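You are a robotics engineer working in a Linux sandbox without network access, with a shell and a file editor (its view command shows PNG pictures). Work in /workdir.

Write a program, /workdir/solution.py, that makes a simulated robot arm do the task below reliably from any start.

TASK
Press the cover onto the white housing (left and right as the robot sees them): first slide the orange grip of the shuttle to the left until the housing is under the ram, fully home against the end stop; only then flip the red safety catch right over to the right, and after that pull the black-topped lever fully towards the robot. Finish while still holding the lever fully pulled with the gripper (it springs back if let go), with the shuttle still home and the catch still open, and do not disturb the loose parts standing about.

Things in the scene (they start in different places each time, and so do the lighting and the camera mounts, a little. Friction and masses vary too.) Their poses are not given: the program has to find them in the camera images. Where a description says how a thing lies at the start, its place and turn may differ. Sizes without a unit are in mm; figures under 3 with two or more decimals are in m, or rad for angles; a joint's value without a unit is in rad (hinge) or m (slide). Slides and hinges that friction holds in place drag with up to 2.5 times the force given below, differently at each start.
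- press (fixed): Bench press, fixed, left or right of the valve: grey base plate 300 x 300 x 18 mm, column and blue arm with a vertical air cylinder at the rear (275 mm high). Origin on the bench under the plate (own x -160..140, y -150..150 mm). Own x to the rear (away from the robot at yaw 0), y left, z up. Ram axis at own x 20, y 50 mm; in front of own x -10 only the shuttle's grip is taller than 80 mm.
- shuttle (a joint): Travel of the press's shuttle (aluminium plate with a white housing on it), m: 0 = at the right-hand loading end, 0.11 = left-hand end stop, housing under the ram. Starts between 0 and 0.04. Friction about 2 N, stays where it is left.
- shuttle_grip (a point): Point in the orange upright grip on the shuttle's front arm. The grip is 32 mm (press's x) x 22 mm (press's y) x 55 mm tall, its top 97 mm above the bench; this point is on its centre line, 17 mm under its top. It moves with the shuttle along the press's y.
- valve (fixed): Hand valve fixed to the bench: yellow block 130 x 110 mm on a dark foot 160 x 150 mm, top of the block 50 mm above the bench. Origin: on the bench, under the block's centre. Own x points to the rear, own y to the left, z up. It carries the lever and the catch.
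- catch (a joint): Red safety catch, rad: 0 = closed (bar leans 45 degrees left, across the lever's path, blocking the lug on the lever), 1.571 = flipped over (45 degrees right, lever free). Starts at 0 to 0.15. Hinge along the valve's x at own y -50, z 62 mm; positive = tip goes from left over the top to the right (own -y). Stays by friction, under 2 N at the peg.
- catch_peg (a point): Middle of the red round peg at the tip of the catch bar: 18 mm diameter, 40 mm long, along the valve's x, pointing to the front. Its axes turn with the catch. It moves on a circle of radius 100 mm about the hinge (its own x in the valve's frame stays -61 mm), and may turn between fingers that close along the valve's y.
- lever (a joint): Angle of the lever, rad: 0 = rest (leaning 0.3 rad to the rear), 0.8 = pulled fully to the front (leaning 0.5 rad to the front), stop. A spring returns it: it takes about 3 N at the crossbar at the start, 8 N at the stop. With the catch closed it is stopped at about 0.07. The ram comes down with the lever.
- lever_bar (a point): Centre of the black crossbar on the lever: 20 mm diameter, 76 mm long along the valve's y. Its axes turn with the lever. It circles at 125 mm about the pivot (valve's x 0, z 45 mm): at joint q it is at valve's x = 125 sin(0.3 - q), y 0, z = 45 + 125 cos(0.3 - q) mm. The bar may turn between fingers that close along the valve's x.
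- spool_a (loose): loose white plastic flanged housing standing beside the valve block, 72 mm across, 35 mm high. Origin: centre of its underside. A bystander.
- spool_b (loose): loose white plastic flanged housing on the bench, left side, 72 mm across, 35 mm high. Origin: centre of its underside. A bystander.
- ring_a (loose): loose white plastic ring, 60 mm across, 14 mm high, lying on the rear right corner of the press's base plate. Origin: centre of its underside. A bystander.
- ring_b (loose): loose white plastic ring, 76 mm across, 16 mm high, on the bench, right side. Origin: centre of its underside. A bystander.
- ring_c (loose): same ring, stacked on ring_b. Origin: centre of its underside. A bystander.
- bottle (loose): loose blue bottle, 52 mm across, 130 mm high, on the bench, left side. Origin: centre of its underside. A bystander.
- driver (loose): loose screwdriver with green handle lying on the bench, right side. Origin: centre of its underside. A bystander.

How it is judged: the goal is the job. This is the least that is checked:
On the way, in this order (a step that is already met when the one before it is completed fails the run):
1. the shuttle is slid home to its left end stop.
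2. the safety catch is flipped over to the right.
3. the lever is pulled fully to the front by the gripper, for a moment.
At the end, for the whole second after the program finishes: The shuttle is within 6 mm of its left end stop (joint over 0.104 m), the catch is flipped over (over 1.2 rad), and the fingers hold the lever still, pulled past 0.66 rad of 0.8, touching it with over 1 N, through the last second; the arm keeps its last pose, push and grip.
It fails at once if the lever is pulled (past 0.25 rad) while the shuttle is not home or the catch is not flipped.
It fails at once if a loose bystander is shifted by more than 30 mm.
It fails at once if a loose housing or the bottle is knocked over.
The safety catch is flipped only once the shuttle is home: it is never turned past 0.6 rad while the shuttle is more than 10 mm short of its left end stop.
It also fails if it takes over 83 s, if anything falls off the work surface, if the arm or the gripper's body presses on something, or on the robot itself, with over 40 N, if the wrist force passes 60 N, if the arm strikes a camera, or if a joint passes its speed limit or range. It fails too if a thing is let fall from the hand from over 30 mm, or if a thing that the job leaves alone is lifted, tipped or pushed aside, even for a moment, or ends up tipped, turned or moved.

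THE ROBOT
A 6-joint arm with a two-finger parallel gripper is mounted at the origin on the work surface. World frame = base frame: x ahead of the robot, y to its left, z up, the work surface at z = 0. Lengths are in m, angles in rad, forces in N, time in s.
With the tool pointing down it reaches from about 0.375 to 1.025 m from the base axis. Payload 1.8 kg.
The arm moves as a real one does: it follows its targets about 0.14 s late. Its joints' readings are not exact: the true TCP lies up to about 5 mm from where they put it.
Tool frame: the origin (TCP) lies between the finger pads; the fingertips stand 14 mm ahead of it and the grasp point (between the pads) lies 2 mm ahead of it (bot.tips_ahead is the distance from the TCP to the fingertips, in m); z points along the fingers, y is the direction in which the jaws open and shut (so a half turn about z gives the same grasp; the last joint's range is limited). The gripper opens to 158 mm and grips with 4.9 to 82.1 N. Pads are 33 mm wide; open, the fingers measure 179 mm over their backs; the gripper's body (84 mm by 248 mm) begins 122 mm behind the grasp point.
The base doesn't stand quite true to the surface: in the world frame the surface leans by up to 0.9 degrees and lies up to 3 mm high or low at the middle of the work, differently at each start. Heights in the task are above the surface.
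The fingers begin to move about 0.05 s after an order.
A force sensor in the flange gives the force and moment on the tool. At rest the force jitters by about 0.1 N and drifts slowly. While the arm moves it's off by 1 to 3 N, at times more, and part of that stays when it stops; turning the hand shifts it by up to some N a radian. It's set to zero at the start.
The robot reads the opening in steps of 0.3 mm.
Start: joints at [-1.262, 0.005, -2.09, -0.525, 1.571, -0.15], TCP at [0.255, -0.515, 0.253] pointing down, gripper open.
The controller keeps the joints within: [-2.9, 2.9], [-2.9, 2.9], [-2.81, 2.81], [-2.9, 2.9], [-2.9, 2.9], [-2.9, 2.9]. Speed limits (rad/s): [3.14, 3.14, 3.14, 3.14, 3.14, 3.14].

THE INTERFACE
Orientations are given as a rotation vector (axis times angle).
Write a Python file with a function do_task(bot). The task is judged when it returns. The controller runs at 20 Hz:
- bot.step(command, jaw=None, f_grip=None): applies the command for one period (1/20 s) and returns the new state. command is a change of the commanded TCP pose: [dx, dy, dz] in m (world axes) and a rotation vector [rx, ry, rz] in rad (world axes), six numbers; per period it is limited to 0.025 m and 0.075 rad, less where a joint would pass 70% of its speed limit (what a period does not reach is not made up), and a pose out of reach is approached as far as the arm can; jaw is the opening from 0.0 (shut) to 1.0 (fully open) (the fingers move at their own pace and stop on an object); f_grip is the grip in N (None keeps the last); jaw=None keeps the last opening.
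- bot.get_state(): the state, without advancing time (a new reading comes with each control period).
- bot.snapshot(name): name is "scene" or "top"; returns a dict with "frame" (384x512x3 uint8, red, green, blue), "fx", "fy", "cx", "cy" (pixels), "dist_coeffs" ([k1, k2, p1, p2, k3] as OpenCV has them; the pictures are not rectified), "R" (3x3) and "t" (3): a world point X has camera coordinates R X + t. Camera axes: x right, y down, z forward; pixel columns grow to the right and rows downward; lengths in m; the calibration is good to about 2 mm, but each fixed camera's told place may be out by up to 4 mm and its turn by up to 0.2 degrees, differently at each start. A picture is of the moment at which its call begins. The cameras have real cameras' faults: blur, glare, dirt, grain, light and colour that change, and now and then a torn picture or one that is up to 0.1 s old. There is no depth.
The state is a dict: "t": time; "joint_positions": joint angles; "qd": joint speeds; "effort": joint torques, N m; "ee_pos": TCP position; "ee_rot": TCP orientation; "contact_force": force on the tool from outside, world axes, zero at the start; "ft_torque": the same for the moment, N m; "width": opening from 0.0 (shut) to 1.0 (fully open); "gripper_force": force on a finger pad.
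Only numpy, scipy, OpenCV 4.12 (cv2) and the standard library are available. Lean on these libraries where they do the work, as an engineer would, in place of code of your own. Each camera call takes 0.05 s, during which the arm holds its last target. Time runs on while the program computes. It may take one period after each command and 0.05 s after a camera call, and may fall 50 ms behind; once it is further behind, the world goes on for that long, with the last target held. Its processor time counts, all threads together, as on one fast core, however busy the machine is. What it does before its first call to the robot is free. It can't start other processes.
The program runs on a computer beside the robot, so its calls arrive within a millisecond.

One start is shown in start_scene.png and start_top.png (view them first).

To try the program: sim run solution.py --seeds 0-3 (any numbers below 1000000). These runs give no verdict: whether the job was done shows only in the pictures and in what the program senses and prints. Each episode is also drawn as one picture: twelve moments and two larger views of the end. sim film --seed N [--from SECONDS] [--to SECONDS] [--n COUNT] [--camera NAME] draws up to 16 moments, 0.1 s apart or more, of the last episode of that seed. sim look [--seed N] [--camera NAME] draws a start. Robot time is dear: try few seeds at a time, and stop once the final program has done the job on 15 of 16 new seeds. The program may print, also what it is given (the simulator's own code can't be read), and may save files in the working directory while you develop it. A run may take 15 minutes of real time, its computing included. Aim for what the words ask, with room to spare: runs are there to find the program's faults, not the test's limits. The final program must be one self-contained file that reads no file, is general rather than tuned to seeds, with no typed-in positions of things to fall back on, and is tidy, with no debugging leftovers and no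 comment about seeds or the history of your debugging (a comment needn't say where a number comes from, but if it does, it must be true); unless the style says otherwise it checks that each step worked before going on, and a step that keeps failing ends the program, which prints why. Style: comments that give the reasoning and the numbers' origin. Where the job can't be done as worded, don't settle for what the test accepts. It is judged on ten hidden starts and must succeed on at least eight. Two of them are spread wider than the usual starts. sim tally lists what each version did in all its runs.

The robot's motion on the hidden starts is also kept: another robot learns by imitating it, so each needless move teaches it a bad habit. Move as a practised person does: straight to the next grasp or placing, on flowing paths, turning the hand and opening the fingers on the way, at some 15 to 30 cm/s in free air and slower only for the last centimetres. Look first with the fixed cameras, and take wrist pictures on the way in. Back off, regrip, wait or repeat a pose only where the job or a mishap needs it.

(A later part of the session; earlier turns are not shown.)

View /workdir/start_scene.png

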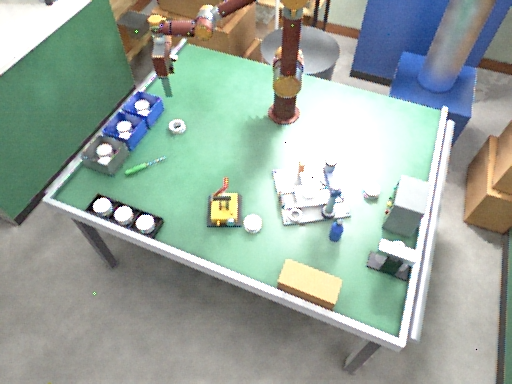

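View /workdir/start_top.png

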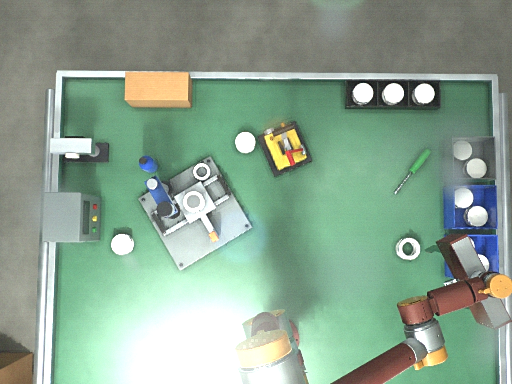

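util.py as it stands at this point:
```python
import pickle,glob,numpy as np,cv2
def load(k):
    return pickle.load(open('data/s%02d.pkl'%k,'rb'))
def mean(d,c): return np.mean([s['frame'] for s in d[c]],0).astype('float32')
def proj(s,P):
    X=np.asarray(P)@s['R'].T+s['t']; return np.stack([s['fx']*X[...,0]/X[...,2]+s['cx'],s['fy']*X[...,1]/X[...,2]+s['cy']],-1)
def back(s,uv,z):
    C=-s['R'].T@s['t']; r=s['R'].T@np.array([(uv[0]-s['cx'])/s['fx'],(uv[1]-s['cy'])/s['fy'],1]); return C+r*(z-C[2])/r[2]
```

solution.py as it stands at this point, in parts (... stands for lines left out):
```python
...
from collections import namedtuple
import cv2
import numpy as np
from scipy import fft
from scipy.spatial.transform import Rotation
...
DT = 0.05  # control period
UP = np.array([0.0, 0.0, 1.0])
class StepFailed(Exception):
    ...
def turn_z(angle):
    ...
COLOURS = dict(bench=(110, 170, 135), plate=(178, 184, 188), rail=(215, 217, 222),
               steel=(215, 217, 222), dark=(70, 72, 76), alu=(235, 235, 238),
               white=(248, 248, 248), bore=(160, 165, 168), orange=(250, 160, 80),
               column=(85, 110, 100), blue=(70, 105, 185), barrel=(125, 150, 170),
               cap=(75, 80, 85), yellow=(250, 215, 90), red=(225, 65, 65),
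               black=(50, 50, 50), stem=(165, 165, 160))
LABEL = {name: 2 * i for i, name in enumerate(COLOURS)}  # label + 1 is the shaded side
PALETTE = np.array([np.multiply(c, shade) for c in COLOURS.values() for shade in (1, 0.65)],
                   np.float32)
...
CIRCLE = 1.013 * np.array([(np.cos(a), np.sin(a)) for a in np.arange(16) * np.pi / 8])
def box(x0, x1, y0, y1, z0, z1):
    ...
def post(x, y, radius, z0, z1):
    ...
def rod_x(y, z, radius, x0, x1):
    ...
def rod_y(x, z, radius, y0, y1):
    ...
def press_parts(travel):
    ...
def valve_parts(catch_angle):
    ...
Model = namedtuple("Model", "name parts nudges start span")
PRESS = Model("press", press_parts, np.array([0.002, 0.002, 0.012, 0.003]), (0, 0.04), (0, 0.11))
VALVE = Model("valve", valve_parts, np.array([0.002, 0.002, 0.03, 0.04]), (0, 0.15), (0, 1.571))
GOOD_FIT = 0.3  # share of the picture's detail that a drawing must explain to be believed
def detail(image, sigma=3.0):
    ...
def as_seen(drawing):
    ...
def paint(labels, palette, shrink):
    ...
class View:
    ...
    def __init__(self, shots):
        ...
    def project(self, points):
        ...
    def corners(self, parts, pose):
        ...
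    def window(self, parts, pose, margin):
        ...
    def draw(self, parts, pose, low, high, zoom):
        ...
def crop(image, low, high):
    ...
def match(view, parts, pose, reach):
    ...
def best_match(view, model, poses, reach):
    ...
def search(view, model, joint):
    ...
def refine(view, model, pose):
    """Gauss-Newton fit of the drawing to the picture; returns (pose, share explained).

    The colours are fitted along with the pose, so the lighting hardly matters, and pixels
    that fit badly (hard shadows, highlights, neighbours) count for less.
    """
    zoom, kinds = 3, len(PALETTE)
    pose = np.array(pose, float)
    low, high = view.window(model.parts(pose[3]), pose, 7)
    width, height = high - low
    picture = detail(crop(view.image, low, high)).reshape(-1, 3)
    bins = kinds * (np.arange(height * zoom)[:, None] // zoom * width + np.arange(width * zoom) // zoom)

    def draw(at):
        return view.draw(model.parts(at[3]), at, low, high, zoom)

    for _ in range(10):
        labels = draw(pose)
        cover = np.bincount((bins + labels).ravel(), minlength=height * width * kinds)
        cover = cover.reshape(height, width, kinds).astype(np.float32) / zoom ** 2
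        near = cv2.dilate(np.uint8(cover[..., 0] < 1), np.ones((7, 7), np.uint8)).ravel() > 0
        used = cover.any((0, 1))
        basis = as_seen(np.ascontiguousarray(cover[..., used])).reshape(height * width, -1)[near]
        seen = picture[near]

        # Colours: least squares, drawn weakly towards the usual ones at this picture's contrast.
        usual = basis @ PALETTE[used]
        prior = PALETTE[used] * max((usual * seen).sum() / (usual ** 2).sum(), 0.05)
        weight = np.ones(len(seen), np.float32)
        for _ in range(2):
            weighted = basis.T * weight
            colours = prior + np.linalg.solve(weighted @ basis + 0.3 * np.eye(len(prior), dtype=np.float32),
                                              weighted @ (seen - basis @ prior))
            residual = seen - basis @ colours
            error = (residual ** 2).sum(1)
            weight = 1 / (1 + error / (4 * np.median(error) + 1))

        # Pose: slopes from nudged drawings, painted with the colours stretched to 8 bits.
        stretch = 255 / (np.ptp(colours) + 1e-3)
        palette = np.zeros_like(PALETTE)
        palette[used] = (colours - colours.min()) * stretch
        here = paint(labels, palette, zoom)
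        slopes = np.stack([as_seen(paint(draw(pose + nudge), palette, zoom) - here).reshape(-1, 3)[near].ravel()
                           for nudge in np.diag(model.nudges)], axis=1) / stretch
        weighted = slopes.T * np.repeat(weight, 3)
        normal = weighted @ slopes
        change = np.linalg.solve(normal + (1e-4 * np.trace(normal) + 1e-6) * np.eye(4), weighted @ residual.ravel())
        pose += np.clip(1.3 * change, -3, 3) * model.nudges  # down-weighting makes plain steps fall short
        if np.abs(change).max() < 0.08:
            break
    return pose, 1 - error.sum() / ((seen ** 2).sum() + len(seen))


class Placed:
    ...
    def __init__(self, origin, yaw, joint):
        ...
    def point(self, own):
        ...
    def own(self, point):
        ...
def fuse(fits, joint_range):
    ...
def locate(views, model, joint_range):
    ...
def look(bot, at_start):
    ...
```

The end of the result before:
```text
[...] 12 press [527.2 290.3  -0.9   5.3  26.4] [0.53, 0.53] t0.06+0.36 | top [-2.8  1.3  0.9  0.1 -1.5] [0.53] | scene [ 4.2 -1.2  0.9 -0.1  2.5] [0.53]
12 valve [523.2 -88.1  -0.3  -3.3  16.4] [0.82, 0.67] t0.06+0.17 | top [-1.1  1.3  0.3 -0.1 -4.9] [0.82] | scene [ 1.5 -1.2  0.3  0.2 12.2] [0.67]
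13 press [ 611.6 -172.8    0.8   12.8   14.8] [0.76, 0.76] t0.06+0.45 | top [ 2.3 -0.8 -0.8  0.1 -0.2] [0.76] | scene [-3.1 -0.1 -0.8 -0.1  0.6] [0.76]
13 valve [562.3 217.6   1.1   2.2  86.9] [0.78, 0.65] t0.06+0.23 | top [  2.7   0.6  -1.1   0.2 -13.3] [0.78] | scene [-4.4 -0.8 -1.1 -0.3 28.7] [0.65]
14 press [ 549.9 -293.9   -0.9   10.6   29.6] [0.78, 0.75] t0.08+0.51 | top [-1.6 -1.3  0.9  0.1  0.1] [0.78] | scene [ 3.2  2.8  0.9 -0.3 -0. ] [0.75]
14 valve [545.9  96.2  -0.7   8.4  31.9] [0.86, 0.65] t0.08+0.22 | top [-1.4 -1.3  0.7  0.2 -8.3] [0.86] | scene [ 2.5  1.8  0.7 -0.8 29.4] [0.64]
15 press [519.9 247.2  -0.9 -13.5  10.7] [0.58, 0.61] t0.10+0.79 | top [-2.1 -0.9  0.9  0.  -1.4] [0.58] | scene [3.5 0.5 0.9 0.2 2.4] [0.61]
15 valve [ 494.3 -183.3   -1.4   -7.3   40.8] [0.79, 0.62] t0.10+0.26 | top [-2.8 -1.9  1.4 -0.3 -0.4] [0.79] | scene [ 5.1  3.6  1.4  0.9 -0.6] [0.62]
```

```bash
cd /workdir; python3 - <<'E'
s=open('solution.py').read()
s=s.replace("""    return pose, 1 - error.sum() / ((seen ** 2).sum() + len(seen))
""","""    # The 3 added per pixel makes a blank, washed-out picture score nothing.
    contrast = (seen ** 2).sum()
    return pose, (contrast - error.sum()) / (contrast + 3 * len(seen))
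""")
open('see_part.py','w').write(s)
E
cat > move_part.py <<'E'


# ---------------------------------------------------------------- moving

FULL_OPENING = 0.158
CRUISE = 0.28  # m/s in free air
ACCEL = 0.8  # m/s^2
TURN_RATE = 1.3  # rad/s; the controller allows 1.5
LAG_STEPS = 3  # the arm follows 0.14 s late
BASE_KEEP_OUT = 0.39  # the hand can't point down nearer than 0.375 to the base axis
TRAVEL_HEIGHT = 0.215


def pointing_down(heading):
    """Tool orientation with the fingers down and the jaws opening along `heading`."""
    c, s = np.cos(heading), np.sin(heading)
    return Rotation.from_matrix([[-s, c, 0], [c, s, 0], [0, 0, -1]])


def rounded(points):
    """Points 2 mm apart on the polyline, with its corners rounded off."""
    points = np.asarray(points)
    legs = np.diff(points, axis=0)
    lengths = np.linalg.norm(legs, axis=1)
    # Each corner uses up to half of a leg, and the first and last legs keep a straight end.
    room = np.minimum(lengths / 2, 0.12)
    room[[0, -1]] = np.minimum(0.6 * lengths[[0, -1]], 0.12)
    cut = legs * (room / np.maximum(lengths, 1e-9))[:, None]
    u = np.linspace(0, 1, 40)[:, None]
    curve = np.vstack([points[:1],
                       *[points[i] - (1 - u) ** 2 * cut[i - 1] + u ** 2 * cut[i] for i in range(1, len(legs))],
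                       points[-1:]])
    along = np.r_[0, np.cumsum(np.linalg.norm(np.diff(curve, axis=0), axis=1))]
    even = np.linspace(0, along[-1], max(int(along[-1] / 0.002), 4))
    return even, np.column_stack([np.interp(even, along, axis) for axis in curve.T])


def speed_profile(limit, spacing, accel):
    """Times at which evenly spaced points are passed, from rest to rest, within the limits."""
    speed = np.array(limit, float)
    speed[[0, -1]] = 0
    for order in (speed, speed[::-1]):
        for i in range(1, len(order)):
            order[i] = min(order[i], np.sqrt(order[i - 1] ** 2 + 2 * accel * spacing))
    return np.r_[0, np.cumsum(2 * spacing / (speed[:-1] + speed[1:]))]


def detour(a, b, centre, radius):
    """No via point if the way from a to b stays `radius` from the upright axis, else one."""
    leg = (b - a)[:2]
    share = (centre[:2] - a[:2]) @ leg / max(leg @ leg, 1e-9)
    nearest = a + share * (b - a)
    away = np.r_[nearest[:2] - centre[:2], 0]
    gap = np.linalg.norm(away)
    if not 0.15 < share < 0.85 or gap >= radius:
        return []
    return [nearest + away / max(gap, 1e-9) * 1.3 * (radius - gap)]  # rounding takes some back


class Hand:
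    """Keeps track of the commanded pose, since the controller only takes changes of it."""

    def __init__(self, bot):
        self.bot = bot
        self.state = bot.get_state()
        self.commanded = self.position.copy()
        self.orientation = Rotation.from_rotvec(self.state["ee_rot"])
        jaws = self.orientation.apply([0, 1, 0])
        self.heading = np.arctan2(jaws[1], jaws[0])
        self.aims = [self.position.copy()] * (LAG_STEPS + 1)
        self.trim = np.zeros(3)
        self.tare = np.zeros(3)

    @property
    def position(self):
        return np.asarray(self.state["ee_pos"])

    @property
    def aim(self):
        return self.aims[-1]

    @property
    def opening(self):
        return self.state["width"] * FULL_OPENING

    @property
    def force(self):
        return np.asarray(self.state["contact_force"]) - self.tare

    def zero_force(self):
        self.tare = np.array(self.state["contact_force"])

    def step(self, aim, opening=None, grip=None):
        orientation = pointing_down(self.heading)
        command = np.r_[aim + self.trim - self.commanded, (orientation * self.orientation.inv()).as_rotvec()]
        self.commanded, self.orientation = aim + self.trim, orientation
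        self.aims = self.aims[1:] + [np.array(aim)]
        self.state = self.bot.step(command, None if opening is None else opening / FULL_OPENING, grip)

    def nearest_heading(self, heading, goal):
        """Of two equal grasps, the one that leaves the last joint nearer the middle of its range."""
        swing = np.arctan2(goal[1], goal[0]) - np.arctan2(self.aim[1], self.aim[0])
        neutral = self.heading + self.state["joint_positions"][5] + swing
        return neutral + (heading - neutral + np.pi / 2) % np.pi - np.pi / 2

    def travel(self, points, heading, opening):
        """One flowing move through the points, turning the hand and setting the jaws on the way."""
        along, path = rounded([self.aim, *points])
        spacing, total = along[1], along[-1]
        turn = np.clip((along - 0.02) / max(total - 0.05, 1e-3), 0, 1)
        headings = self.heading + (heading - self.heading) * (turn - np.sin(2 * np.pi * turn) / (4 * np.pi))
        bend = np.linalg.norm(np.gradient(np.gradient(path, spacing, axis=0), spacing, axis=0), axis=1)
        limit = np.minimum.reduce([np.full(len(along), CRUISE),
                                   np.sqrt(1.5 * ACCEL / (bend + 1e-6)),
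                                   TURN_RATE / (np.abs(np.gradient(headings, spacing)) + 1e-6),
                                   0.04 + 2.5 * (total - along)])
        times = speed_profile(limit, spacing, ACCEL)
        self.zero_force()
        for t in np.arange(DT, times[-1] + DT, DT):
            self.heading = np.interp(t, times, headings)
            self.step(np.array([np.interp(t, times, axis) for axis in path.T]), opening)
            if np.linalg.norm(self.force) > 15:
                raise StepFailed("the hand met something on its way")

    def grasp(self, size, grip, what):
        for _ in range(LAG_STEPS):
            self.step(self.aim)
        self.zero_force()
        widths = []
        for _ in range(40):
            self.step(self.aim + give(self.force), 0.0, grip)
            widths.append(self.opening)
            if self.state["gripper_force"] > 0.5 * grip and len(widths) > 2 and widths[-2] - widths[-1] < 0.0005:
                break
        if abs(self.opening - size) > 0.006:
            raise StepFailed(f"the fingers closed to {1000 * self.opening:.0f} mm, not on the {what}")

    def release(self, opening):
        held = self.opening
        for _ in range(12):
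            self.step(self.aim, opening)
            if self.opening > held + 0.008:
                break

    def drive(self, track, start, end, speed, stop_force):
        """Carry the held handle along track(s), s in m, until it meets its end stop."""
        offset = self.aim - track(start)
        s, v = start, 0.0
        first = self.position - track(start)
        while s < end + 0.025:
            tangent = (track(s + 0.001) - track(s - 0.001)) / 0.002
            against = -self.force @ tangent
            if against > stop_force:
                break
            offset = offset + give(self.force + against * tangent)
            v = min(v + ACCEL * DT, speed, np.sqrt(0.025 ** 2 + 2 * 0.3 * max(end - 0.008 - s, 0)))
            s += v * DT
            self.step(track(s) + offset)
        for _ in range(6):
            self.step(self.aim)
        print("drive", start, end, s, self.force, self.position - first - track(end))


def give(force):
    size = np.linalg.norm(force)
    return force / max(size, 1e-9) * min(max(size - 3, 0) * 0.0001, 0.0015)


# ---------------------------------------------------------------- the job

def reach(hand, press, goal, heading, opening):
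    start = hand.aim
    up = np.r_[start[:2], max(start[2], TRAVEL_HEIGHT)]
    over = np.r_[goal[:2], TRAVEL_HEIGHT]
    via = detour(up, over, press.point([0.02, 0.05, 0]), 0.10) or detour(up, over, np.zeros(3), BASE_KEEP_OUT)
    lift = [up] if up[2] > start[2] + 0.005 else []
    hand.travel([*lift, *via, over, goal], hand.nearest_heading(heading, goal), opening)


def slide_shuttle(hand, press):
    def track(s):
        return press.point([-0.120, -0.060 + s, 0.078])
    reach(hand, press, track(press.joint), press.yaw + np.pi / 2, 0.065)
    hand.grasp(0.022, 10, "shuttle's grip")
    hand.drive(track, press.joint, 0.11, 0.15, 10)
    hand.release(0.060)


def flip_catch(hand, press, valve):
    def track(s):
        lean = np.pi / 4 - s / 0.1
        return valve.point([-0.071, -0.050 + 0.1 * np.sin(lean), 0.062 + 0.1 * np.cos(lean) - 0.002])
    reach(hand, press, track(0.1 * valve.joint), valve.yaw + np.pi / 2, 0.060)
    hand.grasp(0.018, 8, "catch's peg")
    hand.drive(track, 0.1 * valve.joint, 0.1571, 0.15, 9)
    hand.release(0.060)


def pull_lever(hand, press, valve):
    def track(s):
        lean = 0.3 - s / 0.125
        return valve.point([0.125 * np.sin(lean), -0.025, 0.045 + 0.125 * np.cos(lean) - 0.002])
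    reach(hand, press, track(0), valve.yaw, 0.060)
    hand.grasp(0.020, 20, "lever's crossbar")
    hand.drive(track, 0, 0.1, 0.12, 15)


def do_task(bot):
    hand = Hand(bot)
    press, valve = look(bot, True)
    print(vars(press), vars(valve))
    hand.state = bot.get_state()
    try:
        slide_shuttle(hand, press)
        flip_catch(hand, press, valve)
        pull_lever(hand, press, valve)
    except StepFailed as e:
        print(e)
E
cat > logwrap.py <<'E'


_do_task = do_task
def do_task(bot):
    import pickle
    log = []; shots = {'top': [], 'scene': []}
    class B:
        tips_ahead = bot.tips_ahead
        def get_state(s):
            st = bot.get_state(); log.append((np.zeros(6), None, None, st, 'get')); return st
        def snapshot(s, n):
            x = bot.snapshot(n); shots[n].append(x); return x
        def step(s, c, jaw=None, f_grip=None):
            import sys
            st = bot.step(c, jaw, f_grip); log.append((np.array(c), jaw, f_grip, st, sys._getframe(2).f_code.co_name)); return st
    try:
        _do_task(B())
    finally:
        pickle.dump((log, shots), open('logs/new.pkl', 'wb'))
E
mkdir -p logs
cat > go.sh <<'E'
#!/bin/bash
cat solution.py logwrap.py > dev.py
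for s in "$@"; do sim run dev.py --seeds $s; mv logs/new.pkl logs/l$s.pkl; done
E
chmod +x go.sh
cat > show.py <<'E'
import pickle,sys,numpy as np
from scipy.spatial.transform import Rotation as Ro
np.set_printoptions(precision=1,suppress=True,linewidth=220,floatmode='fixed',sign=' ')
log,_=pickle.load(open('logs/l%s.pkl'%sys.argv[1],'rb'))
t0,t1=(float(sys.argv[2]),float(sys.argv[3])) if len(sys.argv)>2 else (0,99)
c=log[0][3]['ee_pos'].copy()
for cm,j,g,s,w in log:
    c=c+cm[:3]; z=Ro.from_rotvec(s['ee_rot']).apply([0,0,1])
    if t0<=s['t']<=t1 and (w!='travel' or len(sys.argv)>4 or round(s['t']*20)%3==0): print('%5.2f %-7s'%(s['t'],w),'v%3.0f'%(np.linalg.norm(cm[:3])*2e4),s['ee_pos']*1000,'e',(s['ee_pos']-c)*1000,'F',s['contact_force'],'w%.1f g%.1f'%(s['width']*158,s['gripper_force']),'tilt',z[:2]*57.3,'q3 %.2f q6 %.2f'%tuple(s['joint_positions'][[2,5]]))
E
cat see_part.py move_part.py > solution.py; ./go.sh 0; python3 show.py 0
```

```text
seed 0: ran (13.45 s, 0.3 s of it while the program computed)
  peaks (forces smoothed over 0.04 s; joint_speed as a share of its limit): {'wrist_N': 25.3, 'joint_speed': 0.43}
  printed:
    {'origin': array([0.54327991, 0.29559041, 0.00209432]), 'yaw': np.float64(-0.08022796988727236), 'joint': 0.0017915195288368728, 'axes': array([[ 0.99678346,  0.08014193,  0.        ],
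           [-0.08014193,  0.99678346,  0.        ],
           [ 0.        ,  0.        ,  1.        ]])} {'origin': array([ 0.54190533, -0.09522115,  0.00181929]), 'yaw': np.float64(-0.23718819321894033), 'joint': 0.13379089853674309, 'axes': array([[ 0.97200251,  0.23497048,  0.        ],
           [-0.23497048,  0.97200251,  0.        ],
           [ 0.        ,  0.        ,  1.        ]])}
    drive 0.0017915195288368728 0.11 0.11667993907831893 [ -9.93265427 -17.95585541  16.92243941] [4.64854691e-04 4.28575663e-05 4.39058940e-04]
    drive 0.013379089853674309 0.1571 0.05537908985367431 [ 7.04841761  1.5877709  -0.76364371] [0.02216964 0.09293494 0.02620168]
    the hand met something on its way
seed 0 drawn, picture: /workdir/pics/film_17_0.png
1 run
 0.00 get     v  0 [ 253.3 -508.9  243.7] e [ 0.0  0.0  0.0] F [ 0.0  0.0  0.0] w158.0 g0.0 tilt [-0.3  1.1] q3 -2.10 q6 -0.15
 0.60 get     v  0 [ 253.1 -508.5  243.0] e [-0.2  0.5 -0.7] F [-0.7 -0.0 -1.7] w158.0 g0.0 tilt [-0.4  1.2] q3 -2.10 q6 -0.15
 0.75 travel  v101 [ 253.1 -509.7  244.2] e [-2.9 -9.4  0.9] F [-1.3 -0.2 -1.3] w139.5 g0.0 tilt [-0.2  0.5] q3 -2.11 q6 -0.15
 0.90 travel  v220 [ 256.9 -501.5  248.0] e [ -7.5 -26.7   5.6] F [-1.5 -1.4 -2.0] w95.8 g0.0 tilt [ 0.1 -0.5] q3 -2.13 q6 -0.14
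 1.05 travel  v280 [ 267.1 -474.7  249.5] e [-10.0 -38.9   8.6] F [-0.8 -0.4 -1.4] w67.0 g0.0 tilt [ 0.3 -0.8] q3 -2.18 q6 -0.12
 1.20 travel  v280 [ 280.3 -437.4  249.1] e [ -9.8 -41.5   9.8] F [ 0.6  1.6 -2.7] w65.2 g0.0 tilt [ 0.4 -1.0] q3 -2.23 q6 -0.10
 1.35 travel  v280 [ 294.3 -399.2  249.4] e [ -8.7 -43.3  11.7] F [-1.9  1.1 -3.7] w64.9 g0.0 tilt [ 0.7 -1.3] q3 -2.29 q6 -0.07
 1.50 travel  v280 [ 307.4 -359.0  247.8] e [ -8.6 -43.0  11.6] F [-1.3  2.2 -2.1] w64.9 g0.0 tilt [ 0.8 -1.3] q3 -2.33 q6 -0.04
 1.65 travel  v280 [ 320.4 -319.2  246.5] e [ -8.5 -43.1  11.9] F [-1.4  1.9 -0.9] w64.9 g0.0 tilt [ 0.8 -1.3] q3 -2.37 q6 -0.02
 1.80 travel  v280 [ 333.5 -279.2  245.0] e [ -8.4 -43.1  12.0] F [-3.6  0.8 -2.4] w64.9 g0.0 tilt [ 0.9 -1.3] q3 -2.41 q6 0.01
 1.95 travel  v280 [ 346.5 -239.3  243.6] e [ -8.3 -43.1  12.0] F [-1.0  0.6 -2.8] w64.9 g0.0 tilt [ 1.0 -1.2] q3 -2.43 q6 0.04
 2.10 travel  v280 [ 359.4 -199.3  242.1] e [ -7.5 -43.3  12.1] F [-4.4  0.1 -0.8] w64.9 g0.0 tilt [ 1.1 -1.1] q3 -2.45 q6 0.06
 2.25 travel  v280 [ 371.3 -159.0  240.6] e [ -6.0 -43.6  12.1] F [-4.0 -0.1 -0.5] w64.9 g0.0 tilt [ 1.2 -1.1] q3 -2.47 q6 0.09
 2.40 travel  v280 [ 381.6 -118.2  239.0] e [ -4.5 -43.9  12.2] F [-5.2 -0.1 -3.2] w64.9 g0.0 tilt [ 1.3 -1.0] q3 -2.48 q6 0.11
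 2.55 travel  v280 [389.7 -76.8 237.1] e [ -3.4 -43.8  11.8] F [-5.9 -0.6 -2.0] w64.9 g0.0 tilt [ 1.3 -0.8] q3 -2.48 q6 0.14
 2.70 travel  v280 [395.1 -34.9 236.2] e [ -3.4 -43.5  12.4] F [-7.1  0.7 -3.2] w64.9 g0.0 tilt [ 1.3 -0.6] q3 -2.49 q6 0.17
 2.85 travel  v280 [ 398.7    7.0  233.1] e [ -3.7 -43.5  10.9] F [-6.7 -2.6 -0.7] w64.9 g0.0 tilt [ 1.2 -0.5] q3 -2.49 q6 0.20
 3.00 travel  v280 [ 400.5   48.6  229.4] e [ -5.3 -43.7   8.7] F [-9.1 -4.2 -1.5] w64.9 g0.0 tilt [ 0.9 -0.4] q3 -2.48 q6 0.24
 3.15 travel  v280 [ 404.4   89.9  228.4] e [ -5.0 -44.2   9.3] F [-7.9 -1.3 -2.6] w64.9 g0.0 tilt [ 1.0 -0.4] q3 -2.46 q6 0.29
 3.30 travel  v280 [ 408.1  131.3  226.7] e [ -4.8 -44.3  13.2] F [-8.9 -2.8 -2.4] w64.9 g0.0 tilt [ 1.0 -0.3] q3 -2.44 q6 0.34
 3.45 travel  v280 [ 412.1  172.1  220.5] e [ -4.1 -42.0  22.6] F [-10.0  -2.1   0.8] w64.9 g0.0 tilt [ 1.1 -0.2] q3 -2.42 q6 0.39
 3.60 travel  v272 [ 416.0  209.5  203.9] e [ -2.5 -31.5  36.9] F [-10.8  -1.8  -2.5] w64.9 g0.0 tilt [ 1.2 -0.1] q3 -2.41 q6 0.43
 3.75 travel  v190 [ 421.6  234.2  176.8] e [  2.6 -12.9  41.4] F [-8.9 -1.2 -1.2] w64.9 g0.0 tilt [ 1.5  0.0] q3 -2.42 q6 0.45
 3.90 travel  v130 [ 420.4  240.5  145.3] e [ 1.4 -6.7 32.1] F [-9.8 -3.1 -3.9] w64.9 g0.0 tilt [ 1.2 -0.1] q3 -2.44 q6 0.44
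 4.05 travel  v 90 [ 421.1  241.4  123.9] e [ 2.1 -5.8 26.1] F [-9.8 -2.6 -2.1] w64.9 g0.0 tilt [ 1.2 -0.1] q3 -2.46 q6 0.43
 4.20 travel  v 61 [ 421.5  241.6  109.1] e [ 2.5 -5.6 21.8] F [-9.4 -3.1 -1.0] w64.9 g0.0 tilt [ 1.3 -0.1] q3 -2.47 q6 0.43
 4.35 travel  v 23 [ 422.0  241.5   98.5] e [ 3.0 -5.7 17.5] F [-10.0  -3.7  -2.8] w64.9 g0.0 tilt [ 1.3 -0.1] q3 -2.48 q6 0.43
 4.45 grasp   v  0 [ 421.3  241.1   92.8] e [ 2.3 -6.1 12.7] F [-9.5 -2.4 -2.7] w64.9 g0.0 tilt [ 1.2 -0.2] q3 -2.48 q6 0.43
 4.50 grasp   v  0 [ 421.1  241.0   91.1] e [ 2.1 -6.2 11.0] F [-9.6 -2.9 -1.9] w64.9 g0.0 tilt [ 1.1 -0.2] q3 -2.49 q6 0.43
 4.55 grasp   v  0 [ 421.1  240.9   90.3] e [ 2.1 -6.3 10.2] F [-9.6 -2.5 -1.5] w64.9 g0.0 tilt [ 1.1 -0.2] q3 -2.49 q6 0.43
 4.60 grasp   v  0 [ 421.3  241.0   90.0] e [ 2.3 -6.2  9.9] F [-9.8 -2.5 -1.4] w64.9 g0.0 tilt [ 1.1 -0.2] q3 -2.49 q6 0.43
 4.65 grasp   v  0 [ 421.4  241.0   89.8] e [ 2.4 -6.2  9.7] F [-9.9 -2.7 -1.4] w58.5 g0.0 tilt [ 1.2 -0.2] q3 -2.49 q6 0.43
 4.70 grasp   v  0 [ 421.4  241.0   89.7] e [ 2.4 -6.2  9.6] F [-10.4  -2.7  -1.2] w46.4 g0.0 tilt [ 1.2 -0.2] q3 -2.49 q6 0.43
 4.75 grasp   v  0 [ 421.4  241.0   89.6] e [ 2.4 -6.2  9.5] F [-10.2  -3.2  -1.0] w32.4 g0.0 tilt [ 1.2 -0.2] q3 -2.49 q6 0.43
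 4.80 grasp   v  0 [ 421.2  241.9   89.6] e [ 2.2 -5.3  9.5] F [-11.2  -1.1  -1.8] w22.1 g11.0 tilt [ 1.1 -0.1] q3 -2.49 q6 0.43
 4.85 grasp   v  0 [ 421.2  241.9   89.6] e [ 2.2 -5.3  9.5] F [-10.0  -1.8  -1.3] w22.1 g10.0 tilt [ 1.1 -0.1] q3 -2.49 q6 0.43
 4.90 drive   v 40 [ 421.2  241.9   89.6] e [ 2.1 -7.3  9.5] F [-9.4 -1.4 -1.9] w22.1 g10.0 tilt [ 1.1 -0.1] q3 -2.49 q6 0.43
 4.95 drive   v 80 [ 421.2  241.9   89.6] e [  1.8 -11.2   9.5] F [-11.4  -2.9   2.0] w22.1 g10.1 tilt [ 1.2 -0.2] q3 -2.49 q6 0.43
 5.00 drive   v120 [ 421.2  242.0   89.5] e [  1.3 -17.2   9.3] F [-14.0  -6.2   9.4] w22.1 g10.0 tilt [ 1.3 -0.4] q3 -2.49 q6 0.43
 5.05 drive   v151 [ 421.3  243.1   89.3] e [  1.1 -23.6   8.4] F [-14.9 -10.0  13.3] w22.1 g10.0 tilt [ 1.4 -0.6] q3 -2.48 q6 0.44
 5.10 drive   v152 [ 421.7  247.7   89.4] e [  1.3 -26.5   7.3] F [-13.2  -7.4   5.7] w22.1 g10.0 tilt [ 1.4 -0.6] q3 -2.48 q6 0.44
 5.15 drive   v150 [ 422.2  253.1   89.5] e [  1.3 -28.6   6.9] F [-10.7  -8.1  -1.5] w22.1 g10.0 tilt [ 1.5 -0.7] q3 -2.47 q6 0.46
 5.20 drive   v150 [ 422.6  258.6   89.6] e [  1.2 -30.6   7.0] F [-5.0 -9.8 -6.8] w22.1 g10.1 tilt [ 1.4 -0.8] q3 -2.46 q6 0.47
 5.25 drive   v150 [ 423.2  265.3   89.7] e [  0.8 -31.3   7.4] F [ -2.9 -10.3  -9.5] w22.4 g10.1 tilt [ 1.4 -0.9] q3 -2.45 q6 0.48
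 5.30 drive   v151 [ 423.8  272.5   89.8] e [  0.3 -31.5   8.0] F [-2.2 -8.2 -9.8] w22.4 g10.1 tilt [ 1.4 -0.9] q3 -2.44 q6 0.49
 5.35 drive   v151 [ 424.4  280.4   89.8] e [ -0.2 -31.1   8.7] F [-5.7 -7.8 -3.3] w22.1 g10.1 tilt [ 1.4 -0.8] q3 -2.43 q6 0.51
 5.40 drive   v149 [ 425.2  288.8   89.9] e [ -0.2 -30.0   8.8] F [-11.0  -6.6  -0.8] w22.1 g10.0 tilt [ 1.4 -0.7] q3 -2.42 q6 0.52
 5.45 drive   v133 [ 425.9  297.3   89.9] e [ -0.1 -28.2   8.8] F [-14.1  -6.9   6.9] w22.1 g9.9 tilt [ 1.3 -0.5] q3 -2.40 q6 0.53
 5.50 drive   v117 [ 426.6  305.4   89.9] e [  0.5 -25.9   8.3] F [-15.5  -7.3   7.1] w22.1 g9.9 tilt [ 1.3 -0.4] q3 -2.39 q6 0.55
 5.55 drive   v102 [ 427.2  312.8   90.0] e [  1.1 -23.5   7.7] F [-13.9  -5.0   8.2] w22.1 g9.9 tilt [ 1.3 -0.4] q3 -2.38 q6 0.56
 5.60 drive   v 86 [ 427.7  318.7   90.1] e [  1.5 -21.9   7.1] F [-12.3  -5.8   3.9] w22.1 g9.9 tilt [ 1.3 -0.5] q3 -2.37 q6 0.57
 5.65 drive   v 68 [ 428.1  323.6   90.1] e [  1.8 -20.4   6.9] F [-9.5 -6.3  0.0] w22.1 g10.0 tilt [ 1.3 -0.6] q3 -2.36 q6 0.58
 5.70 drive   v 50 [ 428.4  327.6   90.2] e [  1.9 -18.9   7.0] F [-5.9 -7.1 -4.7] w22.1 g10.1 tilt [ 1.3 -0.7] q3 -2.35 q6 0.58
 5.75 drive   v 32 [ 428.7  331.0   90.3] e [  1.9 -17.0   7.2] F [-3.8 -7.1 -7.1] w22.1 g10.2 tilt [ 1.3 -0.7] q3 -2.34 q6 0.59
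 5.80 drive   v 27 [ 429.0  333.9   90.3] e [  1.6 -15.3   7.5] F [-3.5 -6.5 -8.7] w22.1 g10.2 tilt [ 1.2 -0.8] q3 -2.34 q6 0.59
 5.85 drive   v 28 [ 429.2  336.4   90.3] e [  1.3 -14.1   8.0] F [-4.4 -6.9 -7.4] w22.1 g10.2 tilt [ 1.2 -0.7] q3 -2.34 q6 0.60
 5.90 drive   v 27 [ 429.4  338.7   90.3] e [  1.1 -13.0   8.4] F [-6.9 -8.2 -3.4] w22.1 g10.1 tilt [ 1.2 -0.7] q3 -2.33 q6 0.60
 5.95 drive   v 25 [ 429.6  341.0   90.3] e [  1.1 -11.9   8.5] F [-7.5 -7.1 -1.0] w22.1 g10.0 tilt [ 1.2 -0.5] q3 -2.33 q6 0.60
 6.00 drive   v 25 [ 429.8  343.1   90.3] e [  1.2 -11.1   8.5] F [-8.7 -5.7  0.8] w22.1 g9.9 tilt [ 1.2 -0.4] q3 -2.33 q6 0.61
 6.05 drive   v 25 [ 429.9  344.8   90.3] e [  1.2 -10.6   8.5] F [-10.6  -6.4   0.9] w22.1 g9.9 tilt [ 1.1 -0.4] q3 -2.32 q6 0.61
 6.10 drive   v 25 [ 430.0  346.2   90.3] e [  1.2 -10.4   8.5] F [-10.3  -5.5   0.6] w22.1 g9.9 tilt [ 1.1 -0.4] q3 -2.32 q6 0.61
 6.15 drive   v 25 [ 430.2  347.6   90.3] e [  1.3 -10.3   8.5] F [-10.3  -6.4   0.6] w22.1 g9.9 tilt [ 1.1 -0.4] q3 -2.32 q6 0.61
 6.20 drive   v 25 [ 430.3  349.0   90.4] e [  1.3 -10.2   8.5] F [-10.1  -6.8   0.7] w22.1 g9.9 tilt [ 1.1 -0.3] q3 -2.32 q6 0.61
 6.25 drive   v 25 [ 430.3  349.7   90.3] e [  1.2 -10.7   8.4] F [-15.8 -11.5   7.8] w22.1 g10.0 tilt [ 1.1 -0.4] q3 -2.31 q6 0.62
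 6.30 drive   v 29 [ 430.4  349.7   90.2] e [  1.5 -11.9   7.7] F [-20.4 -16.3  15.2] w22.1 g9.9 tilt [ 1.1 -0.6] q3 -2.31 q6 0.62
 6.35 drive   v  0 [ 430.4  349.8   90.1] e [  1.6 -11.9   7.6] F [-19.9 -17.9  15.9] w22.4 g9.9 tilt [ 1.2 -0.8] q3 -2.31 q6 0.62
 6.40 drive   v  0 [ 430.4  349.8   90.1] e [  1.6 -11.8   7.6] F [-19.6 -19.6  14.9] w22.4 g9.8 tilt [ 1.2 -0.9] q3 -2.31 q6 0.62
 6.45 drive   v  0 [ 430.4  349.8   90.1] e [  1.6 -11.8   7.6] F [-19.7 -19.8  15.2] w22.4 g9.8 tilt [ 1.2 -1.0] q3 -2.31 q6 0.62
 6.50 drive   v  0 [ 430.4  349.8   90.1] e [  1.6 -11.8   7.6] F [-19.7 -20.0  15.6] w22.4 g9.8 tilt [ 1.2 -1.0] q3 -2.31 q6 0.62
 6.55 drive   v  0 [ 430.4  349.8   90.1] e [  1.6 -11.8   7.6] F [-19.6 -20.4  15.4] w22.4 g9.8 tilt [ 1.2 -1.0] q3 -2.31 q6 0.62
 6.60 drive   v  0 [ 430.4  349.8   90.1] e [  1.6 -11.8   7.5] F [-19.6 -20.4  15.4] w22.4 g9.8 tilt [ 1.2 -1.0] q3 -2.31 q6 0.62
 6.65 release v  0 [ 430.4  349.8   90.1] e [  1.6 -11.8   7.6] F [-19.7 -20.3  15.0] w22.4 g9.8 tilt [ 1.2 -1.0] q3 -2.31 q6 0.62
 6.70 release v  0 [ 430.3  353.0   90.3] e [ 1.5 -8.7  7.8] F [-4.6 -5.6 -2.3] w28.8 g1.5 tilt [ 1.0 -0.5] q3 -2.31 q6 0.62
 6.75 release v  0 [ 428.9  357.0   90.8] e [ 0.1 -4.6  8.3] F [-10.7  -1.3  -1.0] w40.9 g0.0 tilt [ 0.8  0.0] q3 -2.30 q6 0.62
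 6.90 travel  v100 [ 428.7  356.9   90.7] e [-0.1 -4.8 -0.8] F [-10.6  -2.9  -0.6] w59.1 g0.0 tilt [ 0.8 -0.1] q3 -2.30 q6 0.62
 7.05 travel  v220 [ 427.3  355.1   99.6] e [ -1.6  -6.6 -18.9] F [-10.5  -3.5  -2.7] w60.0 g0.0 tilt [ 0.5 -0.4] q3 -2.30 q6 0.62
 7.20 travel  v280 [ 428.2  355.6  128.9] e [ -1.0  -2.9 -30.3] F [-10.5  -2.2  -3.0] w60.0 g0.0 tilt [ 0.6 -0.4] q3 -2.28 q6 0.63
 7.35 travel  v277 [ 428.3  353.0  169.2] e [ -3.3  17.3 -23.2] F [-9.2 -0.5  0.1] w60.0 g0.0 tilt [ 0.8 -0.1] q3 -2.25 q6 0.62
 7.50 travel  v280 [ 431.5  329.4  201.2] e [-4.2 31.6 -8.1] F [-11.3  -1.3  -1.3] w60.0 g0.0 tilt [ 1.0 -0.1] q3 -2.24 q6 0.59
 7.65 travel  v280 [ 439.3  293.6  221.4] e [-0.9 37.2  6.7] F [-10.9  -2.5  -0.6] w60.0 g0.0 tilt [ 1.5  0.0] q3 -2.26 q6 0.53
 7.80 travel  v280 [ 443.2  251.5  225.6] e [-1.6 36.8 10.6] F [-9.4 -1.0 -1.3] w60.0 g0.0 tilt [ 1.4 -0.2] q3 -2.29 q6 0.47
 7.95 travel  v280 [ 447.9  209.2  226.2] e [-1.3 36.3 11.2] F [-10.6  -1.2  -0.8] w60.0 g0.0 tilt [ 1.3 -0.3] q3 -2.32 q6 0.40
 8.10 travel  v280 [ 452.9  167.4  226.3] e [-0.9 36.2 11.3] F [-9.2 -1.6 -1.0] w60.0 g0.0 tilt [ 1.3 -0.3] q3 -2.34 q6 0.33
 8.25 travel  v280 [ 457.8  125.5  226.4] e [-0.5 36.1 11.4] F [-9.0 -3.0 -1.7] w60.0 g0.0 tilt [ 1.3 -0.4] q3 -2.36 q6 0.26
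 8.40 travel  v280 [ 462.7   83.6  226.5] e [-0.1 35.9 11.5] F [-9.4 -2.1 -0.3] w60.0 g0.0 tilt [ 1.3 -0.4] q3 -2.37 q6 0.19
 8.55 travel  v280 [ 467.4   41.8  226.3] e [  0.1  35.8  13.3] F [-8.5 -2.2 -2.5] w60.0 g0.0 tilt [ 1.3 -0.4] q3 -2.37 q6 0.11
 8.70 travel  v261 [ 470.4    0.5  224.3] e [-1.3 34.5 18.9] F [-9.3 -2.9 -0.4] w60.0 g0.0 tilt [ 1.2 -0.4] q3 -2.37 q6 0.03
 8.85 travel  v179 [475.6 -37.9 216.9] e [  1.1  22.4  26.3] F [-10.0  -1.8  -2.2] w60.0 g0.0 tilt [ 1.3 -0.5] q3 -2.37 q6 -0.04
 9.00 travel  v123 [478.4 -62.3 201.4] e [  3.0   5.9  29.8] F [-9.3 -4.0 -0.3] w60.0 g0.0 tilt [ 1.2 -0.6] q3 -2.38 q6 -0.08
 9.15 travel  v 85 [478.8 -69.7 182.8] e [ 3.4 -1.5 25.7] F [-8.1 -1.7 -1.4] w60.0 g0.0 tilt [ 1.1 -0.5] q3 -2.40 q6 -0.09
 9.30 travel  v 58 [479.0 -70.6 168.7] e [ 3.6 -2.4 21.5] F [-8.9 -2.0 -2.3] w60.0 g0.0 tilt [ 1.1 -0.5] q3 -2.42 q6 -0.09
 9.45 travel  v 23 [478.7 -72.0 157.9] e [ 3.3 -3.8 16.2] F [-8.8 -1.6 -1.3] w60.0 g0.0 tilt [ 1.1 -0.5] q3 -2.43 q6 -0.09
 9.55 grasp   v  0 [477.8 -72.9 152.9] e [ 2.4 -4.7 11.5] F [-8.8 -1.7 -2.4] w60.0 g0.0 tilt [ 1.0 -0.4] q3 -2.44 q6 -0.10
 9.60 grasp   v  0 [477.6 -73.3 151.7] e [ 2.2 -5.1 10.3] F [-8.6 -2.2 -1.1] w60.0 g0.0 tilt [ 1.0 -0.4] q3 -2.44 q6 -0.10
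 9.65 grasp   v  0 [477.7 -73.7 151.2] e [ 2.3 -5.6  9.9] F [-9.0 -2.6 -1.3] w60.0 g0.0 tilt [ 1.0 -0.4] q3 -2.44 q6 -0.10
 9.70 grasp   v  0 [477.8 -74.1 151.1] e [ 2.4 -5.9  9.7] F [-8.9 -2.3 -1.4] w60.0 g0.0 tilt [ 1.1 -0.5] q3 -2.44 q6 -0.10
 9.75 grasp   v  0 [477.8 -74.4 151.0] e [ 2.4 -6.2  9.7] F [-9.1 -2.6 -1.5] w53.4 g0.0 tilt [ 1.1 -0.5] q3 -2.44 q6 -0.10
 9.80 grasp   v  0 [477.8 -74.5 150.9] e [ 2.4 -6.4  9.5] F [-8.9 -1.9 -1.6] w41.5 g0.0 tilt [ 1.1 -0.5] q3 -2.44 q6 -0.10
 9.85 grasp   v  0 [477.6 -74.6 150.7] e [ 2.3 -6.5  9.4] F [-8.5 -2.0 -0.9] w27.6 g0.0 tilt [ 1.1 -0.5] q3 -2.44 q6 -0.10
 9.90 grasp   v  0 [477.6 -74.4 150.6] e [ 2.2 -6.2  9.3] F [-9.9 -2.3 -1.1] w17.9 g6.9 tilt [ 1.1 -0.4] q3 -2.44 q6 -0.10
 9.95 grasp   v  0 [477.7 -74.4 150.6] e [ 2.3 -6.2  9.3] F [-9.0 -1.7 -0.1] w17.9 g8.0 tilt [ 1.1 -0.4] q3 -2.44 q6 -0.10
10.00 drive   v 40 [477.7 -74.4 150.6] e [ 2.7 -4.7  8.1] F [-9.3 -1.7  0.3] w17.9 g8.0 tilt [ 1.1 -0.4] q3 -2.44 q6 -0.10
10.05 drive   v 80 [477.7 -74.4 150.6] e [ 3.4 -1.5  5.8] F [-10.1  -0.3   0.8] w17.9 g8.0 tilt [ 1.1 -0.3] q3 -2.44 q6 -0.10
10.10 drive   v120 [477.7 -74.5 150.6] e [ 4.7  3.4  2.6] F [-10.9   2.5   3.4] w17.9 g8.0 tilt [ 1.2 -0.2] q3 -2.44 q6 -0.10
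10.15 drive   v150 [477.4 -75.3 151.2] e [ 6.0  8.7 -0.7] F [-6.8  5.4  0.5] w17.9 g8.0 tilt [ 1.2  0.1] q3 -2.44 q6 -0.11
10.20 drive   v150 [476.6 -78.1 153.4] e [ 6.8 12.5 -1.8] F [-6.6  5.3  1.4] w17.9 g8.0 tilt [ 1.3  0.3] q3 -2.44 q6 -0.11
10.25 drive   v150 [475.7 -82.1 156.4] e [ 7.5 15.3 -1.5] F [-9.0  7.0  5.4] w17.9 g8.0 tilt [ 1.4  0.4] q3 -2.44 q6 -0.13
10.30 drive   v150 [474.6 -87.0 159.7] e [ 8.2 17.2 -0.8] F [-6.2  8.7  5.0] w17.9 g8.1 tilt [ 1.5  0.5] q3 -2.44 q6 -0.14
10.35 drive   v  0 [472.7 -94.8 162.8] e [ 6.4  9.4  2.2] F [-9.6  2.8  5.8] w17.9 g8.0 tilt [ 1.4  0.2] q3 -2.43 q6 -0.15
10.40 drive   v  0 [ 471.0 -101.9  165.0] e [ 4.6  2.3  4.5] F [-8.7 -0.2  2.8] w17.9 g8.0 tilt [ 1.3 -0.1] q3 -2.43 q6 -0.16
10.45 drive   v  0 [ 470.2 -104.7  166.2] e [ 3.8 -0.5  5.7] F [-5.3  1.5 -0.9] w17.9 g8.0 tilt [ 1.3 -0.0] q3 -2.43 q6 -0.17
10.50 drive   v  0 [ 469.6 -106.9  167.1] e [ 3.2 -2.7  6.6] F [-4.9  0.3  1.0] w17.9 g8.0 tilt [ 1.3 -0.1] q3 -2.43 q6 -0.17
10.55 drive   v  0 [ 469.2 -108.4  167.7] e [ 2.8 -4.2  7.2] F [-3.8 -0.4 -0.8] w17.9 g8.0 tilt [ 1.2 -0.2] q3 -2.43 q6 -0.17
10.60 drive   v  0 [ 469.0 -109.2  168.0] e [ 2.6 -5.0  7.5] F [-1.9 -1.0 -2.1] w17.9 g8.0 tilt [ 1.2 -0.2] q3 -2.43 q6 -0.17
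10.65 release v  0 [ 468.8 -109.8  168.2] e [ 2.4 -5.6  7.7] F [-1.6 -1.9 -3.1] w17.9 g8.0 tilt [ 1.1 -0.3] q3 -2.43 q6 -0.17
10.70 release v  0 [ 466.6 -111.4  167.4] e [ 0.3 -7.2  6.8] F [-8.2 -2.8  0.1] w24.3 g0.0 tilt [ 0.8 -0.6] q3 -2.43 q6 -0.17
10.75 release v  0 [ 465.5 -110.9  166.2] e [-0.9 -6.7  5.6] F [-10.0  -1.8  -2.6] w36.4 g0.0 tilt [ 0.6 -0.5] q3 -2.43 q6 -0.17
10.80 travel  v 29 [ 465.9 -110.8  166.8] e [-0.4 -6.6  4.8] F [-9.5 -1.9 -1.6] w49.7 g0.0 tilt [ 0.7 -0.5] q3 -2.43 q6 -0.17
10.95 travel  v140 [ 465.7 -110.9  170.3] e [-0.7 -6.7 -6.2] F [-8.1 -1.9 -3.8] w59.4 g0.0 tilt [ 0.6 -0.5] q3 -2.42 q6 -0.17
11.10 travel  v161 [ 467.0 -111.2  187.9] e [ -6.0  -5.5 -13.4] F [-9.5 -3.2 -3.6] w60.0 g0.0 tilt [ 0.7 -0.5] q3 -2.40 q6 -0.14
11.25 travel  v101 [ 477.2 -115.6  210.8] e [-9.9 -6.7  0.4] F [-7.4 -0.3 -0.1] w60.0 g0.0 tilt [ 1.1 -0.7] q3 -2.35 q6 0.01
11.40 travel  v 81 [ 490.2 -119.4  222.8] e [-9.1 -7.7  9.2] F [-5.1 -0.8 -1.8] w60.0 g0.0 tilt [ 1.3 -0.9] q3 -2.31 q6 0.21
11.55 travel  v 74 [ 501.2 -122.1  225.4] e [-9.2 -7.9 10.6] F [-4.4  0.7 -2.4] w60.0 g0.0 tilt [ 1.0 -1.0] q3 -2.28 q6 0.41
11.70 travel  v 75 [ 512.1 -124.8  226.5] e [-9.0 -8.1 11.5] F [-2.4 -0.3 -1.3] w60.0 g0.0 tilt [ 0.8 -1.1] q3 -2.25 q6 0.61
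11.85 travel  v 83 [ 523.0 -127.3  226.6] e [-9.8 -8.0 12.2] F [-0.8 -0.8 -0.9] w60.0 g0.0 tilt [ 0.5 -1.2] q3 -2.22 q6 0.81
12.00 travel  v108 [ 535.0 -130.1  225.9] e [-12.0  -7.6  13.8] F [ 2.2 -1.6 -2.8] w60.0 g0.0 tilt [ 0.3 -1.2] q3 -2.19 q6 1.01
12.15 travel  v149 [ 549.5 -133.4  222.6] e [-15.6  -6.8  20.1] F [ 5.3 -1.8 -1.4] w60.0 g0.0 tilt [ 0.0 -1.1] q3 -2.16 q6 1.21
```

View /workdir/pics/film_17_0.png

```bash
cd /workdir; cat > t3.py <<'E'
import solution as S, numpy as np
from util import load
np.set_printoptions(precision=3,suppress=True,linewidth=200)
# how well do the drawings score where the machine is NOT (machine painted out by glare)?
for k in range(16):
    d=load(k); print(k,d['state']['ee_pos'],end=' ')
    views=[S.View(d[c][:3]) for c in('top','scene')]
    for m in(S.PRESS,S.VALVE):
        p=S.locate(views,m,m.start)
        for c,v in zip(('top','scene'),views):
            u=v.project(p.origin+[0,0,.05]); yy,xx=np.mgrid[:384,:512]
            a=np.clip(3*np.exp(-((xx-u[0])**2+(yy-u[1])**2)/(2*(45 if m is S.PRESS else 22)**2)),0,1)[...,None]
            w=S.View([dict(s,frame=(s['frame']*(1-a)+255*a).astype('uint8')) for s in d[c][:3]])
            print('%.2f'%S.refine(w,m,S.search(w,m,np.mean(m.start)))[1],end=' ')
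    print()
E
OMP_NUM_THREADS=1 OPENBLAS_NUM_THREADS=1 python3 t3.py
```

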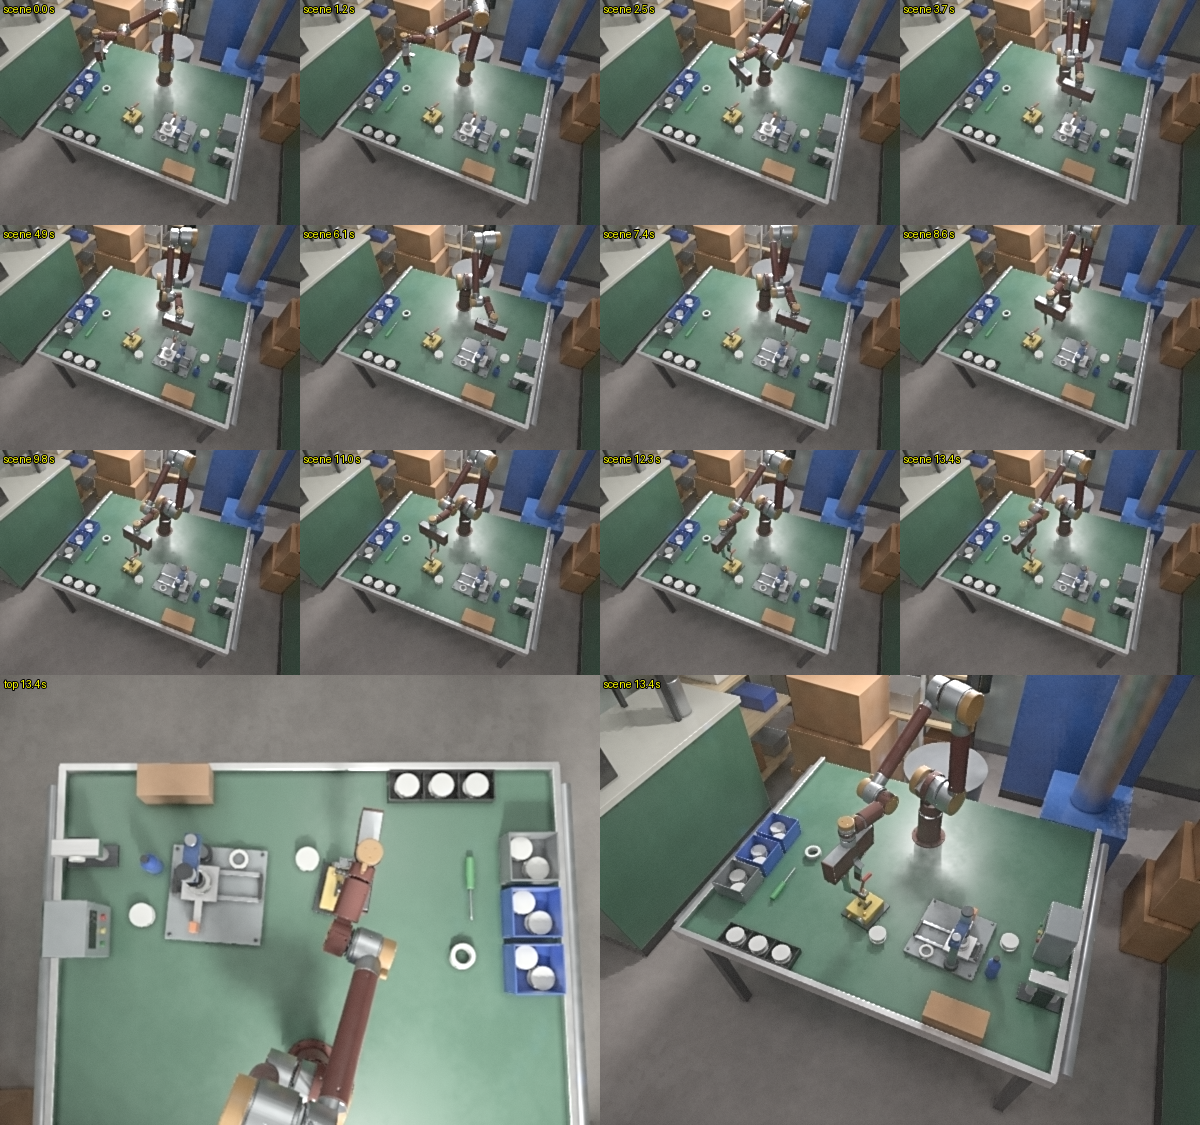

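```text
0 [ 0.253 -0.509  0.246] 0.10 0.12 0.32 0.18 
1 [ 0.253 -0.509  0.243] 0.15 0.15 0.18 0.18 
2 [ 0.255 -0.513  0.251] 0.13 0.13 0.30 0.16 
3 [ 0.253 -0.509  0.246] 0.16 0.16 0.21 0.19 
4 [ 0.255 -0.513  0.251] 0.15 0.19 0.20 0.20 
5 [ 0.253 -0.509  0.246] 0.11 0.08 0.20 0.14 
6 [ 0.253 -0.509  0.246] 0.14 0.16 0.26 0.21 
7 [ 0.253 -0.509  0.243] 0.12 0.14 0.24 0.18 
8 [ 0.255 -0.513  0.251] 0.14 0.10 0.14 0.32 
9 [ 0.254 -0.513  0.248] 0.11 0.24 0.16 0.16 
10 [ 0.254 -0.513  0.248] 0.12 0.10 0.20 0.10 
11 [ 0.253 -0.509  0.246] 0.10 0.14 0.20 0.26 
12 [ 0.253 -0.509  0.243] 0.08 0.13 0.27 0.23 
13 [ 0.255 -0.513  0.251] 0.16 0.10 0.27 0.22 
14 [ 0.255 -0.513  0.251] 0.11 0.06 0.26 0.24 
15 [ 0.253 -0.509  0.243] 0.10 0.12 0.22 0.18
```

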